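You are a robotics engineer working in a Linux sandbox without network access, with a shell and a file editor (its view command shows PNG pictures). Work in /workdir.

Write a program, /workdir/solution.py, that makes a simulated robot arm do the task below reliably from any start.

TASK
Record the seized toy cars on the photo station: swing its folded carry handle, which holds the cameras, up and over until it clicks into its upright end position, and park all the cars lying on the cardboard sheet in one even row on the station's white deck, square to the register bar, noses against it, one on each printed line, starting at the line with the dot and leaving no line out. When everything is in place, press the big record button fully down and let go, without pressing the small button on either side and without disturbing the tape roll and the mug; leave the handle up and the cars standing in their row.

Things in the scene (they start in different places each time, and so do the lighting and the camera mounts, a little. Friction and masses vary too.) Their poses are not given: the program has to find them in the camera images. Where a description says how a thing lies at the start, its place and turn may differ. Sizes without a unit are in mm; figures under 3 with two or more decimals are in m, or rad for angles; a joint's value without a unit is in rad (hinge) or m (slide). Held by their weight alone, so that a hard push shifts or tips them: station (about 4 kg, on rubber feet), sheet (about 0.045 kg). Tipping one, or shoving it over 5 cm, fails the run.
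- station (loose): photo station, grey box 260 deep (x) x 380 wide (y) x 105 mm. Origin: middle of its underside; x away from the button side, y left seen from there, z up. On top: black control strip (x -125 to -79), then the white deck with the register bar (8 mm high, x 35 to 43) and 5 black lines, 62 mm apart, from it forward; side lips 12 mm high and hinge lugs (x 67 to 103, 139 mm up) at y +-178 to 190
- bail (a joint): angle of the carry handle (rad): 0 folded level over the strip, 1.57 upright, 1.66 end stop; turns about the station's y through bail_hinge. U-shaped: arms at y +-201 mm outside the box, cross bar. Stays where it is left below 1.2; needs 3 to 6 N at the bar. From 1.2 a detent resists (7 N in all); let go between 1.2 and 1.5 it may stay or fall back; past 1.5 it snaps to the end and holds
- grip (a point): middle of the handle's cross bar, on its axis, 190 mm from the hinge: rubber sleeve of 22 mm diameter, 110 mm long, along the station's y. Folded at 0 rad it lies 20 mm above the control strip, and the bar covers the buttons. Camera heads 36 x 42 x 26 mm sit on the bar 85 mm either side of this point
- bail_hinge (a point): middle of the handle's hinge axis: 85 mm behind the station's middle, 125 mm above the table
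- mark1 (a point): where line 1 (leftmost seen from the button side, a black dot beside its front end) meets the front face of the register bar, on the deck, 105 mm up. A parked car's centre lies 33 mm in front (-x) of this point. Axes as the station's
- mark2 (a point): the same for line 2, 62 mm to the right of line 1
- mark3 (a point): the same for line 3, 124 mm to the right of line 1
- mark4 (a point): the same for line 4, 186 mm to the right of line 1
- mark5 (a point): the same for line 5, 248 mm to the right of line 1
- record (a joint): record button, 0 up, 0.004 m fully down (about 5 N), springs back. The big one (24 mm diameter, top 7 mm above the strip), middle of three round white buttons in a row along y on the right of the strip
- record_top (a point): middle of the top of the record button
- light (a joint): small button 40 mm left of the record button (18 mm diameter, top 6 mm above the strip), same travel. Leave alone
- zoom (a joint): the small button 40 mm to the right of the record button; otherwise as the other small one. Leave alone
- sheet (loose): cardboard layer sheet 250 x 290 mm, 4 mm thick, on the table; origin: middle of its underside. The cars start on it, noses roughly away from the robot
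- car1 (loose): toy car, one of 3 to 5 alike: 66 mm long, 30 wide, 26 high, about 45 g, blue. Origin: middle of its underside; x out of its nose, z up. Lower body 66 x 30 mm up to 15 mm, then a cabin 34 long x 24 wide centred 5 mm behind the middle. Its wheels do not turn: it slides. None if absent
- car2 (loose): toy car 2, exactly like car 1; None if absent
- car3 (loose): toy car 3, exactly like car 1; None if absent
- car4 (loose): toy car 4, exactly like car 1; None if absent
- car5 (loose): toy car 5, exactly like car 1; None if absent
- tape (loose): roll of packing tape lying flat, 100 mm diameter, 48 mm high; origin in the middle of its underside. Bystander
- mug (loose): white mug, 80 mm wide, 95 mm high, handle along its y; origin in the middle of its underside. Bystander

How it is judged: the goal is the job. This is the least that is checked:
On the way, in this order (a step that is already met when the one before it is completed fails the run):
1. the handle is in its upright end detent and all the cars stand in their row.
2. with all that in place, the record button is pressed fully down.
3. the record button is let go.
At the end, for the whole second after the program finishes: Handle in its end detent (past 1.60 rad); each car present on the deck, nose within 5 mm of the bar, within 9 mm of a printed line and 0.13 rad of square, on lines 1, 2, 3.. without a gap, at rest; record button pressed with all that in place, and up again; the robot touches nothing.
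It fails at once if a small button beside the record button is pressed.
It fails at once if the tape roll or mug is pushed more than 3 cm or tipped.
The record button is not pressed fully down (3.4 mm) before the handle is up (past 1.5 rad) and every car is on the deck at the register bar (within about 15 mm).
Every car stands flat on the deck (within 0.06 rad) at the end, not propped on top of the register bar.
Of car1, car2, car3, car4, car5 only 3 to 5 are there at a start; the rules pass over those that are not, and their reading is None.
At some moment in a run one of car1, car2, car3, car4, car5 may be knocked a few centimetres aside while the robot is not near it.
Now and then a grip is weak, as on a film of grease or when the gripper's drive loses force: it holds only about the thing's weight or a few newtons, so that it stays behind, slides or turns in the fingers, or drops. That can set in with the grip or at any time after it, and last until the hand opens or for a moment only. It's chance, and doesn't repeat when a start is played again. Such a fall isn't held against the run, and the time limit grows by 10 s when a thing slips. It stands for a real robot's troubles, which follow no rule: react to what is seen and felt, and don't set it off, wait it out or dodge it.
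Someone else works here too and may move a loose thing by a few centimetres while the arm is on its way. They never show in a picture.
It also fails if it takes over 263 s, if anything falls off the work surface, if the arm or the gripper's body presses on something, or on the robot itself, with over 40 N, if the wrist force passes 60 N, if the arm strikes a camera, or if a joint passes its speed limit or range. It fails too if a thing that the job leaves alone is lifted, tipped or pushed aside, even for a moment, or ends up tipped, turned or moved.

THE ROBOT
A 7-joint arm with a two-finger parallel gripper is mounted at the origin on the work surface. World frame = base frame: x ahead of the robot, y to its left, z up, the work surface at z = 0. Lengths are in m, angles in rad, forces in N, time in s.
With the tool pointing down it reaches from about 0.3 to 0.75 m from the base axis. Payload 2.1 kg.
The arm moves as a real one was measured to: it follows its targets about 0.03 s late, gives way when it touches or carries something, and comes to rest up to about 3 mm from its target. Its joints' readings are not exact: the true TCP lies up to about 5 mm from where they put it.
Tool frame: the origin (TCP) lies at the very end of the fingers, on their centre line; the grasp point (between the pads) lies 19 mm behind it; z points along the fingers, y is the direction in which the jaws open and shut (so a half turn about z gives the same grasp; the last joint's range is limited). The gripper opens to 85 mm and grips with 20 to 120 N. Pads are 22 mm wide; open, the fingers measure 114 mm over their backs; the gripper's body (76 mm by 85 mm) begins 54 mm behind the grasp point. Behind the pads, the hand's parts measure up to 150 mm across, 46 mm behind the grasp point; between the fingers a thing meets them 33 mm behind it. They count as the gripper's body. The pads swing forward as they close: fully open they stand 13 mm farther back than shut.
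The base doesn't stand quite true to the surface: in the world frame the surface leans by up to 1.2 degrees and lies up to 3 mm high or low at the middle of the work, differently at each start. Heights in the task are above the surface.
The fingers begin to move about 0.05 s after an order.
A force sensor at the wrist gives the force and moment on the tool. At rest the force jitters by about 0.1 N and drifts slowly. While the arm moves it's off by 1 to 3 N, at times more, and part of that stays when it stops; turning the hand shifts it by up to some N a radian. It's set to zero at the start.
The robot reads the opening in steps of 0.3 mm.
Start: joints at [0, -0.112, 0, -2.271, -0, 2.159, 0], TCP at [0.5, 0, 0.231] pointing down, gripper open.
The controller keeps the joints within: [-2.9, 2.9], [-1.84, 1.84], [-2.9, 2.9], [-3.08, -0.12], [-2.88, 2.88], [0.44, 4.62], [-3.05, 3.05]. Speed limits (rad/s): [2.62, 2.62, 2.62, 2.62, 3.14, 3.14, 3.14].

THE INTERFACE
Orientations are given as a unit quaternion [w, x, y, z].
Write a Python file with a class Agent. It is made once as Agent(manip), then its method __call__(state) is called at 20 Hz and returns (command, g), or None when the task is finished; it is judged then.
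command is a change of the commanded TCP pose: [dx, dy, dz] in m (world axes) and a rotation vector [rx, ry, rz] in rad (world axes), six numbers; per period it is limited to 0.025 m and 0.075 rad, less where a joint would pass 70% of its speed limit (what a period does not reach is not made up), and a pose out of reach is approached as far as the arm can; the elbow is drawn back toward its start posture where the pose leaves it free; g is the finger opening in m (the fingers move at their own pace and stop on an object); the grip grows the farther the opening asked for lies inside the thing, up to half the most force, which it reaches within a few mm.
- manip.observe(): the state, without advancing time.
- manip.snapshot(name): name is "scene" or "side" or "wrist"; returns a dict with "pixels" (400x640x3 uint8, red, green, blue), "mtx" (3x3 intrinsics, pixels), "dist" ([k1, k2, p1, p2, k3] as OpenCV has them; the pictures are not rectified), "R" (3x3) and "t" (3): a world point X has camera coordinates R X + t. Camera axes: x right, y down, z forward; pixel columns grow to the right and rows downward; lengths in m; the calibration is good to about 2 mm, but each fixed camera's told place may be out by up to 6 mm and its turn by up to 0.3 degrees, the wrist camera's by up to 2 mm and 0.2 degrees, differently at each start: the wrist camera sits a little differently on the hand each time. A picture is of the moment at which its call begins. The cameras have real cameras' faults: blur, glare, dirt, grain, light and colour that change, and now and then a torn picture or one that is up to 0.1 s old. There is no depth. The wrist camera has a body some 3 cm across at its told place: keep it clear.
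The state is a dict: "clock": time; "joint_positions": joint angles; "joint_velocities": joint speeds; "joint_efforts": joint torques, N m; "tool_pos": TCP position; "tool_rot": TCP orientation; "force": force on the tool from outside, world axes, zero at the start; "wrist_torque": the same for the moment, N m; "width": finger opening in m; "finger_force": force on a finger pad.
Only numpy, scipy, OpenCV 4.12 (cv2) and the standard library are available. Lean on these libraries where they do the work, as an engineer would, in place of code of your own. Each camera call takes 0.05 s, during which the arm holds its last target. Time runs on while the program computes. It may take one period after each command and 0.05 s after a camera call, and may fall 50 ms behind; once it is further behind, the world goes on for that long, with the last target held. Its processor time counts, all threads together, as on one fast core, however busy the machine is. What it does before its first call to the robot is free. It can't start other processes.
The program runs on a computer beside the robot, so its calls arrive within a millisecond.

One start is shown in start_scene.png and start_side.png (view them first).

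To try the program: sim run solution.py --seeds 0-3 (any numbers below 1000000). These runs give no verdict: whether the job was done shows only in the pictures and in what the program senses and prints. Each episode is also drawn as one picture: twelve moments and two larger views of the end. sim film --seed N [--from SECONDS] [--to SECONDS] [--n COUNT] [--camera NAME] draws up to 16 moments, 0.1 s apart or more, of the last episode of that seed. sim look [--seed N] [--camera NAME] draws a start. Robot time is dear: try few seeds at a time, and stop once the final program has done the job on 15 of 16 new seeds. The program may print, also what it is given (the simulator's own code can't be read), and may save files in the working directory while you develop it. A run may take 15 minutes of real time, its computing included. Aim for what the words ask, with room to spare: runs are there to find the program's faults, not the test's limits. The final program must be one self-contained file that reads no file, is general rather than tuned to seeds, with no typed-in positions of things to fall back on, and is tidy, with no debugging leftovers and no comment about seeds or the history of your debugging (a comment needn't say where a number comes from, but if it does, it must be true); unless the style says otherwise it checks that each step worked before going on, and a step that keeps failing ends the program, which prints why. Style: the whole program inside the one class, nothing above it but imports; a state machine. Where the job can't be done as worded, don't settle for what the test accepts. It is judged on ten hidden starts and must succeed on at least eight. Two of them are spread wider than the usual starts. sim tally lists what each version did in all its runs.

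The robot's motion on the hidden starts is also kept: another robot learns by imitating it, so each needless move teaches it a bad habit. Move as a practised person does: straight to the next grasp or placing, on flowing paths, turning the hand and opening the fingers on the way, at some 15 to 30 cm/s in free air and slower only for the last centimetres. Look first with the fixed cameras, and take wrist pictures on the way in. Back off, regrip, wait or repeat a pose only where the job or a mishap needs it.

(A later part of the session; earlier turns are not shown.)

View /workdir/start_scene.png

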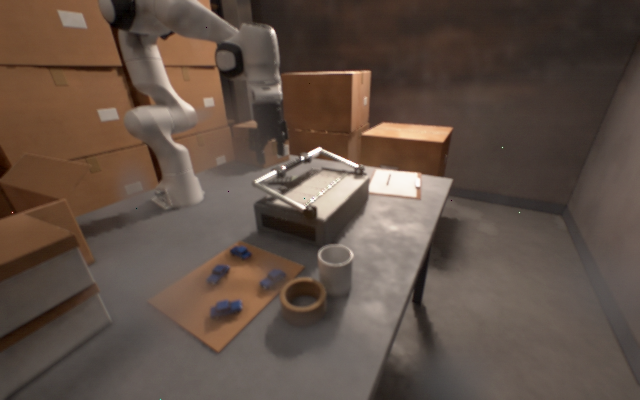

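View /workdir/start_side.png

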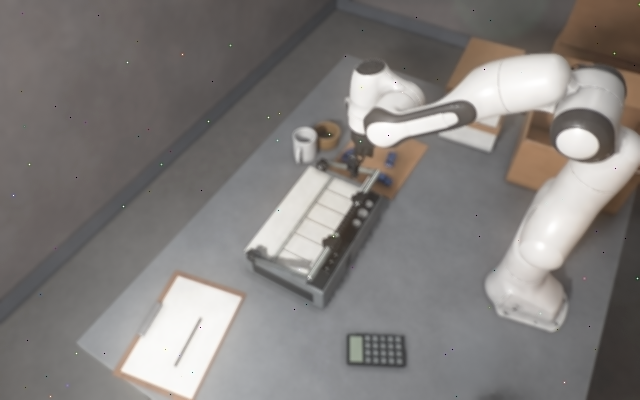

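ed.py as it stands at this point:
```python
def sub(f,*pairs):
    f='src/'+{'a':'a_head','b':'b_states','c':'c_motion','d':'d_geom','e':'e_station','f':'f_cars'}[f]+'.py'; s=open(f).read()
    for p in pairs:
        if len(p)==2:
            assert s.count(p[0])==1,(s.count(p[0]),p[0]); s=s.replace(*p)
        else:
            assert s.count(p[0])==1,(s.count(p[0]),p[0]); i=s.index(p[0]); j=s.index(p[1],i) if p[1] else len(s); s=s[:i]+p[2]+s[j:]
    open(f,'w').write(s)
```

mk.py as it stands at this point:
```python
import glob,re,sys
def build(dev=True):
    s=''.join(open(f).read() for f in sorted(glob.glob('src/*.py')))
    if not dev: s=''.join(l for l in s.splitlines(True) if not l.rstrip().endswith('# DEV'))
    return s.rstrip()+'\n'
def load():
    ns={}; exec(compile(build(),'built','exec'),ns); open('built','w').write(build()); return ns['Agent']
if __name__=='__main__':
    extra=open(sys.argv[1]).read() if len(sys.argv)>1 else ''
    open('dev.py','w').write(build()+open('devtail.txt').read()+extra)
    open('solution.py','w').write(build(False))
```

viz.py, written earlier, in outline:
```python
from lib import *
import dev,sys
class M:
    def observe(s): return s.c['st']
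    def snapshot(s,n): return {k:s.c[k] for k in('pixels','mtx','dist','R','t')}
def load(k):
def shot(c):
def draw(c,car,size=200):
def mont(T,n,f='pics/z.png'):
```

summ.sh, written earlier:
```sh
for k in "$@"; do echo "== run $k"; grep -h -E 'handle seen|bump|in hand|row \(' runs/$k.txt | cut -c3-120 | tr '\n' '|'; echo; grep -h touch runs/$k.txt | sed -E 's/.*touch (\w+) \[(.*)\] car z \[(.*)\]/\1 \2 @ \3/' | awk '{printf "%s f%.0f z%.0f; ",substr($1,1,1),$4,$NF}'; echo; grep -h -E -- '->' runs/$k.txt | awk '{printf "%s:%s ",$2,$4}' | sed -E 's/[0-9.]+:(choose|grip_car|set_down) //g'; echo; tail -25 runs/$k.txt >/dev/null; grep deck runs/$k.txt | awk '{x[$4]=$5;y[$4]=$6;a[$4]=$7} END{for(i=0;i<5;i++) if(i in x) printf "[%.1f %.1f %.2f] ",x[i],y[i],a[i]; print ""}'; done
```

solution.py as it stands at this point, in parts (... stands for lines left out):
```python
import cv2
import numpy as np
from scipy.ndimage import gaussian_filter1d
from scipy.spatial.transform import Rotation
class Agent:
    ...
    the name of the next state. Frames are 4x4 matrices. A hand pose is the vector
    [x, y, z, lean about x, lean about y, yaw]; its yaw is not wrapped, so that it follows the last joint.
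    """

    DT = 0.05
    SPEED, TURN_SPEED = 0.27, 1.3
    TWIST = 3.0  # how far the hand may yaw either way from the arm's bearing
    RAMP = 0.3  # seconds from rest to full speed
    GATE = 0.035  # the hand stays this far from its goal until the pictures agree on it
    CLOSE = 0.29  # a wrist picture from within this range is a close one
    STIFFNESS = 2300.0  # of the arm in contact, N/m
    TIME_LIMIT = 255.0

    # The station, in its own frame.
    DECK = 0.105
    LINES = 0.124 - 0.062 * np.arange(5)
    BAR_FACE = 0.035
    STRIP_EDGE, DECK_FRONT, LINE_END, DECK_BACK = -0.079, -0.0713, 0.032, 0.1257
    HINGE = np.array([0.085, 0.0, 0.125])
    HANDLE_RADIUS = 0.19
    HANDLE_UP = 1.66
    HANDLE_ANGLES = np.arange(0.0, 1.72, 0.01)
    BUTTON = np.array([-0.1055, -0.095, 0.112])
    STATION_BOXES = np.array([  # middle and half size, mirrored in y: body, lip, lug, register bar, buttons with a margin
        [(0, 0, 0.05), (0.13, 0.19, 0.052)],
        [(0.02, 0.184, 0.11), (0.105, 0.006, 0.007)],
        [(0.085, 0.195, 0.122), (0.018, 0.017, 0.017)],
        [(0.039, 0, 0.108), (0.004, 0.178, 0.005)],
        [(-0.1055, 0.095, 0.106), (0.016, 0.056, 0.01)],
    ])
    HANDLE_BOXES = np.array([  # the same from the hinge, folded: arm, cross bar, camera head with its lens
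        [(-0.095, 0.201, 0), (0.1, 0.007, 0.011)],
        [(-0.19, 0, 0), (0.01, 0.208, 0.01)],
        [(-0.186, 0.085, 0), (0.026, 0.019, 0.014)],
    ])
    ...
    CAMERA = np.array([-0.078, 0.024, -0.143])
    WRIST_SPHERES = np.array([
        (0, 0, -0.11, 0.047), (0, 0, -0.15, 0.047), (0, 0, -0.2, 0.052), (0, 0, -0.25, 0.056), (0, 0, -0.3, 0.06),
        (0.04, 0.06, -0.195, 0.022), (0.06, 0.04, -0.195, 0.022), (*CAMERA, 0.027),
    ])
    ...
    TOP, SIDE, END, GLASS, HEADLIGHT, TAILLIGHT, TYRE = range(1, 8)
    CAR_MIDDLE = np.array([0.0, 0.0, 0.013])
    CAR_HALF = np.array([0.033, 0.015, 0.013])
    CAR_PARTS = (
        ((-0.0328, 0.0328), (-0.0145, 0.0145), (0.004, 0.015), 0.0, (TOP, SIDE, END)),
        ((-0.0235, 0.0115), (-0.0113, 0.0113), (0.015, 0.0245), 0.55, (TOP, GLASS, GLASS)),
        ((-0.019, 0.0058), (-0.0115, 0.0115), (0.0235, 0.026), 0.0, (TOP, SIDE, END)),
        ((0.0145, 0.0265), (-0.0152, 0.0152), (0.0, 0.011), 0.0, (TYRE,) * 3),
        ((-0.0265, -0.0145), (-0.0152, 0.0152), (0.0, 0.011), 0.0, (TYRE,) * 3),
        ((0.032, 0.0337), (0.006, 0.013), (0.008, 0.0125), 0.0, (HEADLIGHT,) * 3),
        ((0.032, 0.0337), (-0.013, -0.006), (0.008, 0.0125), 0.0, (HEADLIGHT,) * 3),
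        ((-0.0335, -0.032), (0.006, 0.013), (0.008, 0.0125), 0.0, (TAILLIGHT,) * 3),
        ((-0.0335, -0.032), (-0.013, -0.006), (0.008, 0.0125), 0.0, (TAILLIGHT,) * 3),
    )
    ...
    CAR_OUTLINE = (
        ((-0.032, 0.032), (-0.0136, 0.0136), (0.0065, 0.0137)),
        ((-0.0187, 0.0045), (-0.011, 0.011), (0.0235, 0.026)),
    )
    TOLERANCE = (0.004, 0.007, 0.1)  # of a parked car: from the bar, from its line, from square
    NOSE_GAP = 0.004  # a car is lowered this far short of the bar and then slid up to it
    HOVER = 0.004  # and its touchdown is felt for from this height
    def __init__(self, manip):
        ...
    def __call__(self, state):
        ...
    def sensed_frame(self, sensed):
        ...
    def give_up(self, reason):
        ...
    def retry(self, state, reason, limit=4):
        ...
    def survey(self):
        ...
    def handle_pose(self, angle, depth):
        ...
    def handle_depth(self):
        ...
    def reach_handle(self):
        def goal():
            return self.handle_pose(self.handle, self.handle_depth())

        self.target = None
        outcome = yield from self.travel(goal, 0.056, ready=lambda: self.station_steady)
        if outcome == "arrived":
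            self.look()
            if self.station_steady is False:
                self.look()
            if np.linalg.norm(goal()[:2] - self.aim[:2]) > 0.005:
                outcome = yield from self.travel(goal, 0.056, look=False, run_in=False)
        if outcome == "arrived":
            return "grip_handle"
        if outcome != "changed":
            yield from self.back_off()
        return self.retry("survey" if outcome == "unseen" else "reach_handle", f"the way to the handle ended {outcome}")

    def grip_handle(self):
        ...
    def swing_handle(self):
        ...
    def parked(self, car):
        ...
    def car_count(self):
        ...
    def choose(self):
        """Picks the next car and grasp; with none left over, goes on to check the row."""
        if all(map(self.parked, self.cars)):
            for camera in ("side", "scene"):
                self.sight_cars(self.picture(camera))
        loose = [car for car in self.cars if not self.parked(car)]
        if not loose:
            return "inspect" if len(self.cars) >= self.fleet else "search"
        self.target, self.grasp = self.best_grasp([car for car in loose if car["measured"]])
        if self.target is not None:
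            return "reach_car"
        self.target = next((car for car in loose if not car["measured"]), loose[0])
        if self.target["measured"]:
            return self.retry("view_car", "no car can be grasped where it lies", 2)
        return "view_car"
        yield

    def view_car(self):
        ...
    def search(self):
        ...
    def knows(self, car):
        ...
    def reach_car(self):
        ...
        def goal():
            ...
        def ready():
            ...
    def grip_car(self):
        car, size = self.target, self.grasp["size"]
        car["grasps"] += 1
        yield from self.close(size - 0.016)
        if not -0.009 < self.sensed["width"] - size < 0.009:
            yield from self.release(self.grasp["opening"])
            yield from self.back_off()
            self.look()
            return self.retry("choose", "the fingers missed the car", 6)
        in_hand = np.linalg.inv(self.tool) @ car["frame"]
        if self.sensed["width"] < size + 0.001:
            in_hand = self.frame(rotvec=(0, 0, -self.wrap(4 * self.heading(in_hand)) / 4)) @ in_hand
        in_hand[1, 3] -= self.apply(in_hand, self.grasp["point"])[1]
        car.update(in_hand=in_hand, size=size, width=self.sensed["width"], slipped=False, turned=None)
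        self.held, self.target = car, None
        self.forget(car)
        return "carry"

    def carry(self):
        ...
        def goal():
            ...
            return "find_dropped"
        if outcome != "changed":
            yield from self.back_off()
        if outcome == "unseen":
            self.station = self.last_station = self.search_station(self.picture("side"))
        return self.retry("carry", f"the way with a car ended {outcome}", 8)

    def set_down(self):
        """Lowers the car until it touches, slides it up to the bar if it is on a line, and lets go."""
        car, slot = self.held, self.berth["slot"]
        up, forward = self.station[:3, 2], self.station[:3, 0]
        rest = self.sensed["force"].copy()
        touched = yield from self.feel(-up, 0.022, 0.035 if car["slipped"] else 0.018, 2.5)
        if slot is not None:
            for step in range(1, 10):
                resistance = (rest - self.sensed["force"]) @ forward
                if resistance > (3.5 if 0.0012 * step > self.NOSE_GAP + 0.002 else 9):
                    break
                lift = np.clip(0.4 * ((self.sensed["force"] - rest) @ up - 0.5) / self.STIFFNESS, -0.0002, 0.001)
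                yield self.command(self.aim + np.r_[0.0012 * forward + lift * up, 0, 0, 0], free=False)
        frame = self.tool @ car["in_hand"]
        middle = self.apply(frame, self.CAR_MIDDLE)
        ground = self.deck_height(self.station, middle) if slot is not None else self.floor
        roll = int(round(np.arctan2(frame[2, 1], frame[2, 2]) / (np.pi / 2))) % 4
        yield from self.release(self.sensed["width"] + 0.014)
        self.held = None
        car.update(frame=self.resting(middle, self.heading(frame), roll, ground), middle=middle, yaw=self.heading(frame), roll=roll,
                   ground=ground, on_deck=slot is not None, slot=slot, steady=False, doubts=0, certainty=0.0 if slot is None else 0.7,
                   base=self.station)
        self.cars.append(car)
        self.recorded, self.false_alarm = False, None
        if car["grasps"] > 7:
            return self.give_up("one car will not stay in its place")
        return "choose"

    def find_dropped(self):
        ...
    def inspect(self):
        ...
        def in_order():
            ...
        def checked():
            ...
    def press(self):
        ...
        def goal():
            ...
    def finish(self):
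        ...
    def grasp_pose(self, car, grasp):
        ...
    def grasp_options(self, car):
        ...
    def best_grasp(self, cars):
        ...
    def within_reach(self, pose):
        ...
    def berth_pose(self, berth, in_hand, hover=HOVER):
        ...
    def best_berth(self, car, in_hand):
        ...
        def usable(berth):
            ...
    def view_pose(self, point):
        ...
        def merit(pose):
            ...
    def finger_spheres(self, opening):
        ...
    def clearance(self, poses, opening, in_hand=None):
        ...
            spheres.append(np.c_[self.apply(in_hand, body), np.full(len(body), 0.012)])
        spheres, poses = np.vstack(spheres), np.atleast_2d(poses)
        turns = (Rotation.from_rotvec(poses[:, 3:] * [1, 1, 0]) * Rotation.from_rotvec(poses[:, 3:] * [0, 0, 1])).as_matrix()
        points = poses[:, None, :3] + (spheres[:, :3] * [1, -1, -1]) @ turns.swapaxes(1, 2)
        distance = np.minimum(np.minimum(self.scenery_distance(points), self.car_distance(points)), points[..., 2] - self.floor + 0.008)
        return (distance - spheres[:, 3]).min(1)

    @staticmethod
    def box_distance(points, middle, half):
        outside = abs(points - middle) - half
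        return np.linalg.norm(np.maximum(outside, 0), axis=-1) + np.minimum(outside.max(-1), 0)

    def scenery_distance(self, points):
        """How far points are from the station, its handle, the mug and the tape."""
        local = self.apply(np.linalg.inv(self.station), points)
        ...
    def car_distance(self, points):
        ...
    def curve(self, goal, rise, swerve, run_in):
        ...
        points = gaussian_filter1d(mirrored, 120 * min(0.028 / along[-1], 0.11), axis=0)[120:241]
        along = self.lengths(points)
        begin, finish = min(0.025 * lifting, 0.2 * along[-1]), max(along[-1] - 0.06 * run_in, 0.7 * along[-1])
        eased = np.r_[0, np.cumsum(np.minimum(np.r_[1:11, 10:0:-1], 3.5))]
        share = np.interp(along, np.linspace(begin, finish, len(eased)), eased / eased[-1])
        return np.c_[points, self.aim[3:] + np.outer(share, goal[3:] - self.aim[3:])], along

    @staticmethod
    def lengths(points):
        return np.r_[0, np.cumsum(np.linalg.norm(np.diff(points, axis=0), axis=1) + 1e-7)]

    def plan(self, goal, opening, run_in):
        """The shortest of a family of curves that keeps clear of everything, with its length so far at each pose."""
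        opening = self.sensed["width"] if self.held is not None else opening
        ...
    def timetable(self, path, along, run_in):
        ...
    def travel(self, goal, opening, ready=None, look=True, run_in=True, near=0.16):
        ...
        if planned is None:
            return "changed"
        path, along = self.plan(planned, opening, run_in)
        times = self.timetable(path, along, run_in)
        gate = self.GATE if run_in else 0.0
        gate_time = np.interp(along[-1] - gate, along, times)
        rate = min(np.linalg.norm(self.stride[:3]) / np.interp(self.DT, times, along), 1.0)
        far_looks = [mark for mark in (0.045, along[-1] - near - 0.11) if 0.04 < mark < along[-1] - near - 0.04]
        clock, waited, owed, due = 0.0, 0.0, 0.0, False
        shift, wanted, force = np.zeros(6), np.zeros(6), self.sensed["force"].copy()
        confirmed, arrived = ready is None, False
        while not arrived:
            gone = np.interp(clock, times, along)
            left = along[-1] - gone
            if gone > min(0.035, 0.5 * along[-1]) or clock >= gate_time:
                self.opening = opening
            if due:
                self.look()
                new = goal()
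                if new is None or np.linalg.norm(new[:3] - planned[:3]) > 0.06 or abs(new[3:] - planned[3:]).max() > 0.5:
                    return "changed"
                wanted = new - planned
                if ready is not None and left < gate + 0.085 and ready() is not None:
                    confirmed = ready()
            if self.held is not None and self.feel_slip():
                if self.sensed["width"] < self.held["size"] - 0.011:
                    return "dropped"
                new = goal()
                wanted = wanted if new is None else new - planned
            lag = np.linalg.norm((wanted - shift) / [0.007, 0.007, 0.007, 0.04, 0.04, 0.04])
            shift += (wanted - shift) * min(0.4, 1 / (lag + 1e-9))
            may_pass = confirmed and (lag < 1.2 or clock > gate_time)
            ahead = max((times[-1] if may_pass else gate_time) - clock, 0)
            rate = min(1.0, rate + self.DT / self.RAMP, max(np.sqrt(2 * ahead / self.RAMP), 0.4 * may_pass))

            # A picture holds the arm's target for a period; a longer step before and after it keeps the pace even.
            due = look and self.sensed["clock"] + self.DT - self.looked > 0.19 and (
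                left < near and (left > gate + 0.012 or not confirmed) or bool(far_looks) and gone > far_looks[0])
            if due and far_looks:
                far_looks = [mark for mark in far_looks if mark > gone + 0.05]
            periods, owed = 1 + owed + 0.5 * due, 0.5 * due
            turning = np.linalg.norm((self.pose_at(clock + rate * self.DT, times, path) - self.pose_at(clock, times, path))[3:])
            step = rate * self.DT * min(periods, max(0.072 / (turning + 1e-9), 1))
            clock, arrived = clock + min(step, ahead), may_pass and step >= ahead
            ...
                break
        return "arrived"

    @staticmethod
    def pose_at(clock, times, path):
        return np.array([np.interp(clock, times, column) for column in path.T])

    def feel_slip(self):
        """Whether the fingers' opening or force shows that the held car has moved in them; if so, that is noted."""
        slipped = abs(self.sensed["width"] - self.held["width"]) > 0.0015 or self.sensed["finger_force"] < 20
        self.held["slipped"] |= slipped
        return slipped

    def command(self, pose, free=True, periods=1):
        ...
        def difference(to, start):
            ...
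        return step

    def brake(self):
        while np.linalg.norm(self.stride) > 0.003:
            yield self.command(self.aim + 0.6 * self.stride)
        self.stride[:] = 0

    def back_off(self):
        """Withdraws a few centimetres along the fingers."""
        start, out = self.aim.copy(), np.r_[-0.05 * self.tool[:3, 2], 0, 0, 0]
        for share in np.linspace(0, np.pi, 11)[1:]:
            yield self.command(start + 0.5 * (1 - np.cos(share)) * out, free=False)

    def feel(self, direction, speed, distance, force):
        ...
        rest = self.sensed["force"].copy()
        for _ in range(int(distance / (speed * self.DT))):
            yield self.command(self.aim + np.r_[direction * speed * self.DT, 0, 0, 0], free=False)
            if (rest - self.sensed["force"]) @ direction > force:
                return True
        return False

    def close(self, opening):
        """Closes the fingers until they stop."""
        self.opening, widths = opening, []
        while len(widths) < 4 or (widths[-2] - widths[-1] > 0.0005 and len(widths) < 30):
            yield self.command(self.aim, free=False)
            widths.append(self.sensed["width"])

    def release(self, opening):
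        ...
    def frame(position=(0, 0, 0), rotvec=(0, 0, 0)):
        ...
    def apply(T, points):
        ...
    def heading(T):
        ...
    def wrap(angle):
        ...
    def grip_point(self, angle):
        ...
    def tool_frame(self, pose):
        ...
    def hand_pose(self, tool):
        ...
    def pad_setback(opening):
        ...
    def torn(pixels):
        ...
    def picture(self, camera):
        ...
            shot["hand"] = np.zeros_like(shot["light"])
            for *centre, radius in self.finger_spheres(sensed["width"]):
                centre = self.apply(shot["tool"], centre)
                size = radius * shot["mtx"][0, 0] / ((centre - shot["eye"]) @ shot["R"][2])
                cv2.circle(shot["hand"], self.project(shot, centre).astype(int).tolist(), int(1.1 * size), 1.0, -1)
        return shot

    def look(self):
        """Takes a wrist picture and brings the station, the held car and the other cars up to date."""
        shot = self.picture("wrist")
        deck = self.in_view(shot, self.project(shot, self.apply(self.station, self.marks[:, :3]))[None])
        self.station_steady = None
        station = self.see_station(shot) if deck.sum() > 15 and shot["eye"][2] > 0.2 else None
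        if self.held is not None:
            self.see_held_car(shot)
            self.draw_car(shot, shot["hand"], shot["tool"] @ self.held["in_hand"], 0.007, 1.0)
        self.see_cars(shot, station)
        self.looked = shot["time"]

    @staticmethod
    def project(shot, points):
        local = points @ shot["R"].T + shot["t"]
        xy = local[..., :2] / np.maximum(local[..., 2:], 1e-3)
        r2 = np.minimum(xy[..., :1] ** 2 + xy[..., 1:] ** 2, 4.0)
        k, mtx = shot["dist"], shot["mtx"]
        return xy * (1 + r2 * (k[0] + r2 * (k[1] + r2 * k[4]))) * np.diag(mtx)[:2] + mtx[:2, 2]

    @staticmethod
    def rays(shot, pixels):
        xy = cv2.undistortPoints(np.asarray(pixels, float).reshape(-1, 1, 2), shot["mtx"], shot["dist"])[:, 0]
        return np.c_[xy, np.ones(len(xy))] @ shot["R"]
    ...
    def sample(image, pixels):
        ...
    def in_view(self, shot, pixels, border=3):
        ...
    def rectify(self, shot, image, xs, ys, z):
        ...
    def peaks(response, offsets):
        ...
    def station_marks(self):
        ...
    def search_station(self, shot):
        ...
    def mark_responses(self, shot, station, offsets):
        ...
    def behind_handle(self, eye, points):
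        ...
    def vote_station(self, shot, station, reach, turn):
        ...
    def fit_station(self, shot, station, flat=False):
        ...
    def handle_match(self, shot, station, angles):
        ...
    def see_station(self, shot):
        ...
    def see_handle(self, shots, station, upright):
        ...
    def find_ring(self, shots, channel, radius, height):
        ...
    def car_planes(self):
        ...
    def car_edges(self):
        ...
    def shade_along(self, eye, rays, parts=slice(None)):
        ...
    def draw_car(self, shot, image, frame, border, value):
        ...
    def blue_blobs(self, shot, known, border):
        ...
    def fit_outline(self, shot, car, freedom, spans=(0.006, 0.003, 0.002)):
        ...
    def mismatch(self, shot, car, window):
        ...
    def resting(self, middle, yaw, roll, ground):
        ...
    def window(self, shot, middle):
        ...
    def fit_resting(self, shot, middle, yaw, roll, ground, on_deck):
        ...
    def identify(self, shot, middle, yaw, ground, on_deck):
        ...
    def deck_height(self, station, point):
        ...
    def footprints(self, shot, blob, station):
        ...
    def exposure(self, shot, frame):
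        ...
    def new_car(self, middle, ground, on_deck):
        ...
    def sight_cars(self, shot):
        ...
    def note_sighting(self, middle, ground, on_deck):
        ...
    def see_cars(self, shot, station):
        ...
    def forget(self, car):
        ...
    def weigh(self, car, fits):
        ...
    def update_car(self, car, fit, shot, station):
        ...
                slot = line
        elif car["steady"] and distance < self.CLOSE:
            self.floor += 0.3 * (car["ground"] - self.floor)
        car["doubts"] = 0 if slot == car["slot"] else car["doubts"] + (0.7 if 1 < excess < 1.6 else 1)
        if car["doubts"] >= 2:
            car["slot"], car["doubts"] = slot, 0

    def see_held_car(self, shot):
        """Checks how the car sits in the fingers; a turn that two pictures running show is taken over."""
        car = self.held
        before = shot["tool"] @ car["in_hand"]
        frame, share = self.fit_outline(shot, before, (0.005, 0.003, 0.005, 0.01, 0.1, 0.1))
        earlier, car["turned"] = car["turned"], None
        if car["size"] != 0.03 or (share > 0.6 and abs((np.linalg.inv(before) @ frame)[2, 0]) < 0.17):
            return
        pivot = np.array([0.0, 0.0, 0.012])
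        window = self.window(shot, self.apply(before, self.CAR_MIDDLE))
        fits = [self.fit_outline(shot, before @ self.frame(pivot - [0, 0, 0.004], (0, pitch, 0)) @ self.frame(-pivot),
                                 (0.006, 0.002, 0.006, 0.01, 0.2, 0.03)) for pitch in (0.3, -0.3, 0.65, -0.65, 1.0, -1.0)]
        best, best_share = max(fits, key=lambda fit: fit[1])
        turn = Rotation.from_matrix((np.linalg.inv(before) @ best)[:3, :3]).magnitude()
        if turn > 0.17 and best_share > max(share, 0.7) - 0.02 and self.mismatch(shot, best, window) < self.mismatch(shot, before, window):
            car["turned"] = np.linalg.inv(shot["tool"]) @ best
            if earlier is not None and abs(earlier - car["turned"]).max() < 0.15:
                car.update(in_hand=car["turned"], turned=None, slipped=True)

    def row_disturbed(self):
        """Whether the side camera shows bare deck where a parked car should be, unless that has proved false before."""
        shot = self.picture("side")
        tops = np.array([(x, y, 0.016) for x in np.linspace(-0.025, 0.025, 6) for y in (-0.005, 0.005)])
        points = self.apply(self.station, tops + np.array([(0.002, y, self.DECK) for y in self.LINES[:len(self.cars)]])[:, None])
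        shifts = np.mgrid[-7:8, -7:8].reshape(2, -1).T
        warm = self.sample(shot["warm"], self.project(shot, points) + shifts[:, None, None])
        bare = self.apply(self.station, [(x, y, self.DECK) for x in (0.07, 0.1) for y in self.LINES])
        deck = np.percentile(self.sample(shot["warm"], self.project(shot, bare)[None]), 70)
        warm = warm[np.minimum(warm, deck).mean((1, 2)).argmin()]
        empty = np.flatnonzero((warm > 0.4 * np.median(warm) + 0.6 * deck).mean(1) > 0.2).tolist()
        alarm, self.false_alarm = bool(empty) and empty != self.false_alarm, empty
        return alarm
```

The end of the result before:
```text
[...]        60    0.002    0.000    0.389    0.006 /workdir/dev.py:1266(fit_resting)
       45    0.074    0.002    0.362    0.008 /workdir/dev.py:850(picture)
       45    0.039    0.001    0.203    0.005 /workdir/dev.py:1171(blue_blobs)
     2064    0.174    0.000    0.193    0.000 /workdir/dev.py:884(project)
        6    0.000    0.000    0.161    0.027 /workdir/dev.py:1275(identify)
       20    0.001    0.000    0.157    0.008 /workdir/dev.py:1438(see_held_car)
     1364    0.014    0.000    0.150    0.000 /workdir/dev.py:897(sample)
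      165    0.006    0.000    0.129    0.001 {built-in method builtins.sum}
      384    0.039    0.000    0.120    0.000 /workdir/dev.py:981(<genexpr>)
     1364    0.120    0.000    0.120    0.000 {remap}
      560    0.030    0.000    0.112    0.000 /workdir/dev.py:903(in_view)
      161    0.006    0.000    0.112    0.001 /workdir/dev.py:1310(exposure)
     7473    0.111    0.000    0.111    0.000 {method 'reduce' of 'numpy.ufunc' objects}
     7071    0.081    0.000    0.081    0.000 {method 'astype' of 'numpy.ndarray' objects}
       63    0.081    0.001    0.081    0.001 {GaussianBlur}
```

```bash
cd /workdir && python3 - <<'E'
from ed import sub
sub('f',("    def see_held_car","    def row_disturbed",'''    def see_held_car(self, shot):
        """Checks how the car sits in the fingers; a tilt or slide that two pictures running show is taken over."""
        def move(frame):
            change = np.linalg.inv(before) @ frame
            return max(abs(change[2, 0]) / 0.17, abs(self.apply(change, self.CAR_MIDDLE)[0]) / 0.004)

        car = self.held
        before = shot["tool"] @ car["in_hand"]
        earlier, car["moved"] = car["moved"], None
        if car["size"] != 0.03:
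            return
        fits = [self.fit_outline(shot, before, (0.005, 0.002, 0.001, 0.01, 0.1, 0.03))]
        if fits[0][1] > 0.85 and move(fits[0][0]) < 1:
            return
        fits += [self.fit_outline(shot, before @ self.frame((slide, 0, 0)), (0.008, 0.002, 0.001, 0.01, 0.03, 0.03), (0.006, 0.002))
                 for slide in (0.011, -0.011, 0.022, -0.022)]
        if max(share for _, share in fits) < 0.85:
            pivot = np.array([0.0, 0.0, 0.012])
            fits += [self.fit_outline(shot, before @ self.frame(pivot - [0, 0, 0.004], (0, pitch, 0)) @ self.frame(-pivot),
                                      (0.006, 0.002, 0.006, 0.01, 0.2, 0.03)) for pitch in (0.3, -0.3, 0.65, -0.65, 1.0, -1.0)]
        best, share = max(fits, key=lambda fit: fit[1])
        window = self.window(shot, self.apply(before, self.CAR_MIDDLE))
        self.note('in hand', fits[0][1], share, move(best), self.mismatch(shot, best, window) - self.mismatch(shot, before, window))  # DEV
        if move(best) > 1 and share > 0.7 and self.mismatch(shot, best, window) < self.mismatch(shot, before, window):
            car["moved"] = np.linalg.inv(shot["tool"]) @ best
            if earlier is not None and (abs(earlier - car["moved"]) < [0.15, 0.15, 0.15, 0.005]).all():
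                car.update(in_hand=car["moved"], moved=None, slipped=True)

'''))
sub('b',("turned=None","moved=None"))
E
python3 mk.py; cat > t19.py <<'E'
from viz import *
N=[]; a.note=lambda *x,**k:N.append(x)
for k in map(int,sys.argv[1:]):
    log,pics=load(k); W=[c for c in pics if c.get('held') and c['held']['size']==.03]
    sh=[]; res={}
    for c in W:
        s=shot(c); ih=c['held']['in_hand']
        sh.append(int(100*a.fit_outline(s,s['tool']@ih,(0.005, 0.002, 0.001, 0.01, 0.1, 0.03))[1]))
        for name,P in [('0',np.eye(4))]+[(f'x{d}',a.frame((d/1e3,0,0))) for d in (7,-7,15,-15,25,-25)]+[(f'p{p}',a.frame((0,0,.012),(0,p,0))@a.frame((0,0,-.012))) for p in (.3,-.3,.7,-.7)]:
            a.held=dict(c['held'],in_hand=ih@P,moved=None); a.see_held_car(s); m=a.held['moved']
            if m is None: r='-'
            else:
                d=np.linalg.inv(ih)@m; r='.' if abs(d[2,0])<.15 and abs(a.apply(d,a.CAR_MIDDLE)[0])<.004 else 'X'
            res[name]=res.get(name,'')+r
    print(k,sh); print('  ',res)
E
python3 t19.py 3 5 6 7 8 9 10 11 12
```

```text
3 [78, 69, 67, 83, 79, 82, 75, 64, 87, 82, 83, 82, 60, 61, 48, 70, 75, 88, 77, 88]
   {'0': '--------------------', 'x7': '..----.---------..-.', 'x-7': '..-....X......X.....', 'x15': '..X.--.-.---..-X-...', 'x-15': '.X-....-....XX--X...', 'x25': '.......-.....-X-....', 'x-25': '..-....-...-..--X...', 'p0.3': 'X--.XX--XX.X.--..XXX', 'p-0.3': '-.-....-.....--....X', 'p0.7': '..X...--....XX-...X-', 'p-0.7': '..-.XX.-......-...X.'}
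5 [77, 69, 66, 61, 65, 66, 94, 100, 94, 94, 88, 89, 94, 100, 94, 94, 94, 76, 88, 100, 75, 83, 88, 76, 85, 51, 88, 72]
   {'0': '------------------------XXX-', 'x7': '.-----------------.-XX--XX--', 'x-7': '.-............-..-..-XX---X-', 'x15': '.XX...........X..X...--XX--.', 'x-15': '.X-X........-X-XX....-.X--X-', 'x25': '.-...........XX.......X.----', 'x-25': '.-............-......-..X.--', 'p0.3': '.--XXX-.....X-....XX-X-.XX-.', 'p-0.3': '.--..-........X..---...X----', 'p0.7': '.XX---....-..--..-X.-.-.XXX-', 'p-0.7': '.--.X...X..........X..X.XXX.'}
6 [78, 73, 68, 68, 68, 75, 78, 94, 72, 77, 77, 84, 88, 89, 70, 73, 68, 78, 47, 71, 65, 74, 82, 82, 88, 86, 88, 82, 77, 86]
   {'0': '--------------------X---------', 'x7': '.-----.----.----.X---XX.--.-.-', 'x-7': '.-XXX.....X...XXXX---.........', 'x15': '..XX--..X.X-..-.X--.-.XX...-.-', 'x-15': '.-XXXXX..X.X..XXXX-X-XXX--.--X', 'x25': '.X................X.-XXX...-.-', 'x-25': '..............-.XX-.-XXX-....-', 'p0.3': '----XX..-.--X-X-.---X-.-------', 'p-0.3': '..----..X-X...X-.---X.X..--.--', 'p0.7': '.-----..----.--X.---XX..-X-X--', 'p-0.7': '.XXXXX....X..X-..XXXX.X....X-X'}
7 [89, 78, 82, 82, 78, 73, 100, 94, 94, 94, 100, 95, 95, 89, 89, 94, 100, 87, 60, 70, 70, 78, 66, 77, 65, 71, 53, 71, 71, 77, 68, 71, 68, 77]
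   {'0': '-X------------------------XX-XXXXX', 'x7': '---...--.....--...---.....------XX', 'x-7': '.....X............---.....XX.X....', 'x15': '.---...............XX.-....X..X-.-', 'x-15': '.-..-X.-...........--XX....X...XX.', 'x25': '.............-.-..-.-.-...X.XX--X-', 'x-25': '..................---......X-X--..', 'p0.3': 'XX---X-X.XX..XX..----.---X--.XX-XX', 'p-0.3': '.X.....X.....X....--X..---X--XXXXX', 'p0.7': '.--X..XX....--...---X.------X-XXX-', 'p-0.7': '.XX...XXXXX..XX.....-....XX-X.XXXX'}
8 [78, 77, 73, 77, 83, 83, 77, 65, 94, 71, 71, 71, 83, 80, 89, 71, 89, 65, 65, 71]
   {'0': '--------------------', 'x7': '......----..........', 'x-7': '....................', 'x15': '.-.....X............', 'x-15': '.X......XXX.........', 'x25': '....-...............', 'x-25': '....................', 'p0.3': '--.....-XXX....---X.', 'p-0.3': '.-......X......-....', 'p0.7': '........-....--X.--.', 'p-0.7': '........X.-X...XX...'}
9 [66, 63, 84, 78, 85, 84, 94, 82, 89, 80, 83, 94, 82, 54, 77, 88, 71, 69, 83, 58, 77, 77]
   {'0': '----------------------', 'x7': '--....-..-...-..------', 'x-7': 'X-X....-....-....X--.-', 'x15': '.-X....-.X...X..XX.---', 'x-15': 'X-.....-.........----X', 'x25': '---....-.........X.X-X', 'x-25': '--.....-.....-...-----', 'p0.3': '--.-..X-..-----.----.-', 'p-0.3': '--....-..--..--.---X.X', 'p0.7': '--....-.-X-X----X-.---', 'p-0.7': '--.......XXX.X...XXX-X'}
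10 [58, 67, 72, 78, 83, 87, 97, 84, 88, 65, 65, 61, 71, 71, 71, 84, 60, 94, 91, 89, 89, 86, 89, 91, 83, 77, 77]
   {'0': '---------------------------', 'x7': '--X-....-----.-....-.-..X-.', 'x-7': 'X......-.-.-....X..........', 'x15': '---......-.-....X.......-..', 'x-15': '-........X.XX...-.....-.-X.', 'x25': '-........-......-..........', 'x-25': '-......-.-.-...............', 'p0.3': '-XX....X.X----.--XXXXX..X.X', 'p-0.3': '-XXX.....--------.X...--X..', 'p0.7': 'X-X--..X--X-.X.X---.XX-X-..', 'p-0.7': '-XX......XX....X-.XX.XX.X..'}
11 [88, 78, 77, 80, 77, 89, 65, 77, 77, 71, 94, 80, 88, 88, 84]
   {'0': '---------------', 'x7': '.....-...-.....', 'x-7': '........-......', 'x15': '......-........', 'x-15': '..-...X..-.....', 'x25': '....X..........', 'x-25': '...............', 'p0.3': '...........-..-', 'p-0.3': '...............', 'p0.7': '.........-.-..-', 'p-0.7': '...............'}
12 [61, 82, 77, 77, 90, 78, 100, 94, 94, 83, 84, 77, 97, 94, 81, 89, 83, 89, 88, 89]
   {'0': '-----------X--------', 'x7': '-.-.-....-.-..-.X---', 'x-7': '.....-..............', 'x15': 'X.........X.....-...', 'x-15': '-....X....-.....-...', 'x25': '-X........X.........', 'x-25': '-...................', 'p0.3': '--X.X...X---..-.X.X-', 'p-0.3': '-X.X.-...XX...X-X..X', 'p0.7': 'X.....-..--X..---.--', 'p-0.7': 'X....XX...X-..X.X...'}
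```

```bash
cd /workdir && python3 - <<'E'
from ed import sub
sub('f',("    def see_held_car","    def row_disturbed",'''    def see_held_car(self, shot):
        """Finds the held car's rear end; a shift along the jaws that two pictures running show is taken over."""
        car = self.held
        if car["size"] != 0.03 or car["in_hand"][0, 0] < 0.8:
            return
        shifts = np.arange(-0.03, 0.03, 0.0005)
        line = np.array([(self.CAR_OUTLINE[0][0][0], y, self.CAR_OUTLINE[0][2][0]) for y in (-0.003, 0, 0.003)])
        pixels = self.project(shot, self.apply(shot["tool"] @ car["in_hand"], line[:, None] + np.outer(shifts, [1, 0, 0])))
        blue = np.clip(self.sample(shot["blue"], pixels).mean(0) - self.wrist_grey - 0.2, -0.1, 0.1)
        end = np.cumsum(blue).argmin()
        earlier, car["shift"] = car["shift"], shifts[end] if 0 < end < len(shifts) - 1 else 0.0
        self.note('in hand', car['shift'] * 1e3, level=2)  # DEV
        if abs(car["shift"]) > 0.005 and abs(car["shift"] - earlier) < 0.002:
            car.update(in_hand=car["in_hand"] @ self.frame((car["shift"], 0, 0)), shift=0.0, slipped=True)

'''))
sub('b',("moved=None","shift=0.0"))
E
python3 mk.py; cat > t19.py <<'E'
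from viz import *
N=[]; a.note=lambda *x,**k:N.append(x)
for k in map(int,sys.argv[1:]):
    log,pics=load(k); W=[c for c in pics if c.get('held') and c['held']['size']==.03]
    a.wrist_grey=None; a.blue_blobs(shot([c for c in pics if c['name']=='wrist'][0]),[],0); print(k,a.wrist_grey)
    S=[shot(c) for c in W]
    for d in (0,20,-20):
        o=[]
        for c,s in zip(W,S):
            a.held=dict(c['held'],in_hand=c['held']['in_hand']@a.frame((d/1e3,0,0)),shift=0.); a.see_held_car(s); o.append(round(a.held['shift']*1e3+d))
        print('  ',d,o)
E
python3 t19.py 3 5 6 7 8 9 10 11 12; bash summ.sh 5 6 7 8 9 10 11 12 | grep ' z1'; for k in 7 8 9 10 11 12; do grep -B1 -- '-> choose' runs/$k.txt | grep slide | awk '{$1="";$3="";printf "%s;",$0}'; echo; done
```

```text
3 0.19234408
   0 [-3, 0, -2, -1, 0, 0, 0, -1, -1, 0, 0, 0, 0, 0, -1, 0, 0, 0, 1, 1]
   20 [-3, 0, -2, -1, 0, 0, 0, -1, -1, 0, 0, 0, 0, 0, -1, 0, 0, 0, 1, 1]
   -20 [-3, 0, -2, -1, 0, 0, 0, -1, -1, 0, 0, 0, 0, 0, -1, 0, 0, 0, 1, 1]
5 0.044421542
   0 [0, -1, 0, 0, 2, -1, 0, 0, 0, 3, 2, 1, 0, 0, -1, 4, 5, 0, 0, 0, 0, 3, 6, 5, -5, -4, 2, 0]
   20 [0, -1, 0, 0, 2, -1, 0, 0, 0, 3, 2, 1, 0, 0, -1, 4, 5, 0, 0, 0, 0, 3, 6, 5, -5, -4, 2, 0]
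   -20 [0, -1, 0, 0, 2, -1, 0, 0, 0, 3, 2, 1, 0, 0, -1, 4, 5, 0, 0, 0, 0, 3, 6, 5, -5, -4, 2, 0]
6 -0.027050763
   0 [0, -2, 0, 0, 0, 0, 1, -17, 0, 0, 0, 0, 0, 0, 0, 0, 0, 0, 1, 0, -1, -1, -1, -1, 0, -1, -1, -1, -1, -1]
   20 [0, -2, 0, 0, 0, 0, 1, 20, 0, 0, 0, 0, 0, 0, 0, 0, 0, 0, 1, 0, -1, -1, -1, -1, 0, -1, -1, -1, -1, -1]
   -20 [0, -2, 0, 0, 0, 0, 1, -17, 0, 0, 0, 0, 0, 0, 0, 0, 0, 0, 1, 0, -1, -1, -1, -1, 0, -1, -1, -1, -1, -1]
7 0.0021690512
   0 [0, -1, -1, -1, -1, -1, 0, -1, 0, 0, -1, 0, 0, -1, 0, 0, 0, 0, 0, 0, -1, -1, -1, 2, 1, 0, 0, 1, 1, 1, -1, 0, 0, 0]
   20 [0, -1, -1, -1, -1, -1, 0, -1, 0, 0, -1, 0, 20, -1, 0, 0, 0, 0, 0, 0, -1, -1, -1, 2, 1, 0, 0, 1, 1, 1, -1, 0, 0, 0]
   -20 [0, -1, -1, -1, -1, -1, 0, -1, 0, 0, -1, 0, -32, -1, 0, 0, 0, 0, 0, 0, -1, -1, -1, 2, 1, 0, 0, 1, 1, 1, -1, 0, 0, 0]
8 -0.046923675
   0 [0, -1, -1, 0, 0, 1, 1, 1, 0, 0, 0, 1, 1, 2, 1, 0, -1, 1, 1, 1]
   20 [0, -1, -1, 0, 0, 1, 1, 1, 0, 0, 0, 1, 1, 2, 1, 0, -1, 1, 1, 1]
   -20 [0, -1, -1, 0, 0, 1, 1, 1, 0, 0, 0, 1, 1, 2, 1, 0, -1, 1, 1, 1]
9 0.0058427164
   0 [0, -25, 0, -1, 0, -1, 0, -1, -1, -1, -1, 1, 1, 0, 0, 0, 0, 0, -1, 0, 0, 0]
   20 [0, 0, 0, -1, 0, -1, 0, -1, -1, -1, -1, 1, 1, 0, 0, 0, 0, 0, -1, 0, 0, 0]
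   -20 [0, -25, 0, -1, 0, -1, 0, -1, -1, -1, -1, 1, 1, 0, 0, 0, 0, 0, -1, 0, 0, 0]
10 0.036276408
   0 [-1, -1, -2, -1, 0, 0, -1, 1, 1, 1, 0, 1, 1, 1, 1, -1, -1, -1, -2, 0, 0, 0, 0, 0, -1, 0, 0]
   20 [-1, -1, -2, -1, 0, 0, -1, 1, 1, 1, 0, 1, 1, 1, 1, -1, -1, -1, -2, 0, 0, 0, 0, 0, -1, 0, 0]
   -20 [-1, -1, -2, -1, 0, 0, -1, 1, 1, 1, 0, 1, 1, 1, 1, -1, -1, -1, -2, 0, 0, 0, 0, 0, -1, 0, 0]
11 -0.04974612
   0 [0, -1, 0, 1, 1, 1, 0, 0, 1, 0, 0, -1, -1, -1, -1]
   20 [0, -1, 0, 1, 1, 1, 0, 0, 1, 0, 0, -1, -1, -1, -1]
   -20 [0, -1, 0, 1, 1, 1, 0, 0, 1, 0, 0, -1, -1, -1, -1]
12 0.038228795
   0 [-1, 0, 0, 0, 0, 0, 0, 0, 0, 0, -1, -2, -1, -1, -1, -1, -2, -1, -1, -1]
   20 [-1, 0, 0, 0, 0, 0, 0, 0, 0, 0, -1, -2, -1, -1, -1, -1, -2, -1, -1, -1]
   -20 [-1, 0, 0, 0, 0, 0, 0, 0, 0, 0, -1, -2, -1, -1, -1, -1, -2, -1, -1, -1]
T f14 z104; T f3 z106; T f3 z106; T f3 z105; T f3 z113; T f4 z100; T f5 z106; 
T f4 z106; T f3 z107; T f4 z105; T f4 z111; T f3 z105; 
T f3 z106; T f3 z108; T f3 z105; T f6 z101; T f3 z101; T f3 z103; 
T f3 z107; T f4 z108; T f8 z104; 
T f3 z104; T f3 z107; T f10 z105; T f4 z107; 
T f3 z109; T f3 z107; T f4 z108; T f4 z107; 
T f3 z108; T f3 z108; T f6 z106; 
T f8 z100; T f5 z107; T f3 z108; T f4 z107; 
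 13.15  [-4.4 -0.3 1.7] [ 1.2 124.6 105.8]; 20.18  [-6.7 0.2 3.2] [ -0.4 62.2 108.1]; 28.52  [-4.6 0.3 1.8] [ 0.9 0.3 105.1]; 36.68  [-6.4 0.1 3.7] [ 4.5 -61.4 101.1]; 45.23  [-4.4 0.6 2.7] [ 2.3 -123.3 101. ]; 52.17  [-4.2 0.3 1.7] [ 5.3 -122.9 102. ];
 13.21  [-6.8 -0.1 2.7] [ -0.2 123.5 107. ]; 21.76  [-5.7 0.1 2. ] [ -2.3 61.9 108.3]; 31.11  [-4.9 -0.2 2.5] [ 1. -0.5 104.7];
 13.43  [-4.4 0.3 1.5] [ 1.1 124.2 104.6]; 20.87  [-6.7 0.1 3.3] [ -0.1 61.5 106.8]; 28.48  [-4.9 0. 1.7] [ 0.5 -0.2 105.7]; 35.99  [-6.7 0.1 2.9] [ -0.2 -62. 107.7];
 13.91  [-6.7 -0.2 1.9] [ -0.9 124.9 108.8]; 25.97  [-7.9 -1.3 2.2] [ -1.5 60.4 107.1]; 35.07  [-7.6 -0.2 2.3] [ -0.7 -1.2 108.6]; 44.37  [-5.8 0.1 2.8] [ 0.3 -63. 107.4];
 12.57  [-5.8 -0.4 2.4] [ 0.4 123.3 107.8]; 20.51  [-6.3 0.2 1.7] [ 0.4 61.6 108.7]; 29.21  [-6.1 -0.5 4.5] [ 1.8 -0.7 106.3];
 14.88  [-5.4 0.1 2.1] [ 2.3 123.3 101.2]; 23.33  [-4.3 -1. 2.6] [ 1. 61.1 107.2]; 31.85  [-5.9 -0.3 2.2] [ 0.5 -0.9 108.1]; 39.50  [-6. 0.1 4.3] [ 1.5 -62.5 107.1];
```

```bash
cd /workdir && python3 - <<'E'
from ed import sub
sub('b',("    def set_down","        frame = self.tool @ car[\"in_hand\"]\n",'''    def set_down(self):
        """Lowers the car until it touches, slides it up to the bar if it is on a line, and lets go.

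        A car that touches early or never meets the bar sits askew in the fingers and is seated afresh.
        """
        car, slot = self.held, self.berth["slot"]
        self.rest_force = self.sensed["force"].copy()
        yield from self.lower(0.035 if car["slipped"] else 0.018)
        self.note('touch', True, self.sensed['force'] - self.rest_force, 'car z', (np.linalg.inv(self.station) @ self.tool @ car['in_hand'])[:3, 3] * 1e3)  # DEV
        if slot is not None and self.holds_car():
            height = (np.linalg.inv(self.station) @ self.tool @ car["in_hand"])[2, 3] - self.DECK
            if height > 0.0055 or not (yield from self.slide_to_bar(self.NOSE_GAP, 0.007)):
                yield from self.reseat(0.008)
                yield from self.slide_to_bar(self.NOSE_GAP + 0.008, 0.02)
        if not self.holds_car():
            return "find_dropped"
'''),
('''        """Picks the next car and grasp; with none left over, goes on to check the row."""
''','''        """Picks the next car and grasp; with none left over, goes on to check the row."""
        yield from ()
'''),
('''        return "view_car"
        yield
''','''        return "view_car"
'''),
("certainty=0.0 if slot is None else 0.7,\n                   base=self.station)","base=self.station,\n                   certainty=0.0 if slot is None else min(car[\"certainty\"], 0.4 if car[\"slipped\"] else 0.9))"),
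)
sub('c',("    def back_off","    def close(",'''    def glide(self, pose, periods):
        """A short straight move that starts and ends gently."""
        start = self.aim.copy()
        for phase in np.linspace(0, np.pi, periods + 1)[1:]:
            yield self.command(start + 0.5 * (1 - np.cos(phase)) * (pose - start), free=False)

    def back_off(self):
        """Withdraws a few centimetres along the fingers."""
        yield from self.glide(self.aim - np.r_[0.05 * self.tool[:3, 2], 0, 0, 0], 10)

    def lower(self, distance):
        """Sinks slowly until something pushes back, by at most this distance."""
        up = self.station[:3, 2]
        for _ in range(int(distance / 0.0011)):
            yield self.command(self.aim - np.r_[0.0011 * up, 0, 0, 0], free=False)
            if (self.sensed["force"] - self.rest_force) @ up > 2.5:
                break

    def slide_to_bar(self, gap, extra):
        """Slides the held car lightly over the deck, across the expected gap and a little more; returns whether it met the bar."""
        forward, up = self.station[:3, 0], self.station[:3, 2]
        for gone in np.arange(0.0012, gap + extra, 0.0012):
            lift = np.clip(0.4 * ((self.sensed["force"] - self.rest_force) @ up - 0.5) / self.STIFFNESS, -0.0002, 0.001)
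            yield self.command(self.aim + np.r_[0.0012 * forward + lift * up, 0, 0, 0], free=False)
            self.note('slide', self.sensed['force'] - self.rest_force, (np.linalg.inv(self.station) @ self.tool @ self.held['in_hand'])[:3, 3] * 1e3, level=2)  # DEV
            if (self.rest_force - self.sensed["force"]) @ forward > (3.5 if gone > gap + 0.0005 else 9):
                return True
        return False

    def reseat(self, setback):
        """Draws the held car back from the bar, lets it settle on its wheels and grips it again."""
        self.note('reseat')  # DEV
        pose = self.berth_pose(self.berth, self.held["in_hand"], 0.003) - np.r_[setback * self.station[:3, 0], 0, 0, 0]
        yield from self.glide(np.r_[pose[:2], self.aim[2] + 0.001, pose[3:]], 5)
        yield from self.release(self.held["size"] + 0.012)
        yield from self.glide(pose, 6)
        yield from self.close(self.held["size"] - 0.016)

'''),
("    def feel_slip(self):",'''    def holds_car(self):
        return self.sensed["width"] > self.held["size"] - 0.011

    def feel_slip(self):'''),
('''                if self.sensed["width"] < self.held["size"] - 0.011:
''','''                if not self.holds_car():
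'''),
('''            if due:
                self.look()
''','''            if due:
                view = self.glance()
            elif view is not None:
                self.study(*view)
                view = None
'''),
("clock, waited, owed, due = 0.0, 0.0, 0.0, False","clock, waited, owed, due, view = 0.0, 0.0, 0.0, False, None"),
("far_looks = [mark for mark in (0.045, along[-1] - near - 0.11) if 0.04 < mark < along[-1] - near - 0.04]",
 "far_looks = [mark for mark in (0.06, along[-1] - near - 0.11) if 0.05 < mark < along[-1] - near - 0.04]"),
("due = look and self.sensed","due = look and view is None and self.sensed"),
("left < near and (left > gate + 0.012 or","left < near and (left > gate + 0.01 or"),
("if ready is not None and left < gate + 0.085 and","if ready is not None and left < gate + 0.08 and"),
)
sub('d',("    def look(self):","    @staticmethod\n    def project",'''    def look(self):
        self.study(*self.glance())

    def glance(self):
        """Takes a wrist picture and finds the station in it, which is as much work as fits into one period."""
        shot = self.picture("wrist")
        deck = self.in_view(shot, self.project(shot, self.apply(self.station, self.marks[:, :3]))[None])
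        self.station_steady, self.looked = None, shot["time"]
        return shot, self.see_station(shot) if deck.sum() > 15 and shot["eye"][2] > 0.2 else None

    def study(self, shot, station):
        """Brings the held car and the other cars up to date from a wrist picture."""
        if self.held is not None:
            self.see_held_car(shot)
            self.draw_car(shot, shot["hand"], shot["tool"] @ self.held["in_hand"], 0.007, 1.0)
        self.see_cars(shot, station)
        self.report(shot, station)  # DEV

'''))
sub('a',("0.27, 1.3","0.27, 1.05"),("RAMP = 0.3 ","RAMP = 0.36 "))
E
python3 mk.py; sed -n '/def travel/,/return "arrived"/p' dev.py
```

```text
    def travel(self, goal, opening, ready=None, look=True, run_in=True, near=0.16):
        """Moves to goal(), which wrist pictures taken on the way may shift, and says how that ended.

        After each picture near the goal, ready() says whether the goal is confirmed (None: that picture tells
        nothing); only then does the hand pass the gate. The outcome is "arrived", "changed" (the goal is void or
        far off), "unseen" (never confirmed), "bumped" or "dropped".
        """
        planned = goal()
        if planned is None:
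            return "changed"
        path, along = self.plan(planned, opening, run_in)
        times = self.timetable(path, along, run_in)
        gate = self.GATE if run_in else 0.0
        gate_time = np.interp(along[-1] - gate, along, times)
        rate = min(np.linalg.norm(self.stride[:3]) / np.interp(self.DT, times, along), 1.0)
        far_looks = [mark for mark in (0.06, along[-1] - near - 0.11) if 0.05 < mark < along[-1] - near - 0.04]
        clock, waited, owed, due, view = 0.0, 0.0, 0.0, False, None
        shift, wanted, force = np.zeros(6), np.zeros(6), self.sensed["force"].copy()
        confirmed, arrived = ready is None, False
        while not arrived:
            gone = np.interp(clock, times, along)
            left = along[-1] - gone
            if gone > min(0.035, 0.5 * along[-1]) or clock >= gate_time:
                self.opening = opening
            if due:
                view = self.glance()
            elif view is not None:
                self.study(*view)
                view = None
                new = goal()
                if new is None or np.linalg.norm(new[:3] - planned[:3]) > 0.06 or abs(new[3:] - planned[3:]).max() > 0.5:
                    return "changed"
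                wanted = new - planned
                if ready is not None and left < gate + 0.08 and ready() is not None:
                    confirmed = ready()
            if self.held is not None and self.feel_slip():
                if not self.holds_car():
                    return "dropped"
                new = goal()
                wanted = wanted if new is None else new - planned
            lag = np.linalg.norm((wanted - shift) / [0.007, 0.007, 0.007, 0.04, 0.04, 0.04])
            shift += (wanted - shift) * min(0.4, 1 / (lag + 1e-9))
            may_pass = confirmed and (lag < 1.2 or clock > gate_time)
            ahead = max((times[-1] if may_pass else gate_time) - clock, 0)
            rate = min(1.0, rate + self.DT / self.RAMP, max(np.sqrt(2 * ahead / self.RAMP), 0.4 * may_pass))

            # A picture holds the arm's target for a period; a longer step before and after it keeps the pace even.
            due = look and view is None and self.sensed["clock"] + self.DT - self.looked > 0.19 and (
                left < near and (left > gate + 0.01 or not confirmed) or bool(far_looks) and gone > far_looks[0])
            if due and far_looks:
                far_looks = [mark for mark in far_looks if mark > gone + 0.05]
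            periods, owed = 1 + owed + 0.5 * due, 0.5 * due
            turning = np.linalg.norm((self.pose_at(clock + rate * self.DT, times, path) - self.pose_at(clock, times, path))[3:])
            step = rate * self.DT * min(periods, max(0.072 / (turning + 1e-9), 1))
            clock, arrived = clock + min(step, ahead), may_pass and step >= ahead
            waited += self.DT * (ahead < 1e-6)
            if waited > 1.0:
                return "unseen"
            yield self.command(self.pose_at(clock, times, path) + shift, periods=max(step / (rate * self.DT + 1e-9), 1))

            push = self.sensed["force"] - force
            force += 0.25 * push
            if gone > min(0.02, 0.5 * along[-1]) and np.linalg.norm(push) > (7 if left < 0.03 else 14):
                self.note('bump', push, left)  # DEV
                self.stride[:] = 0
                if left > (0.008 if self.held is None else 0.025):
                    return "bumped"
                yield self.command(self.aim + np.r_[0, 0, 0.003, 0, 0, 0], free=False)
                break
        return "arrived"
```

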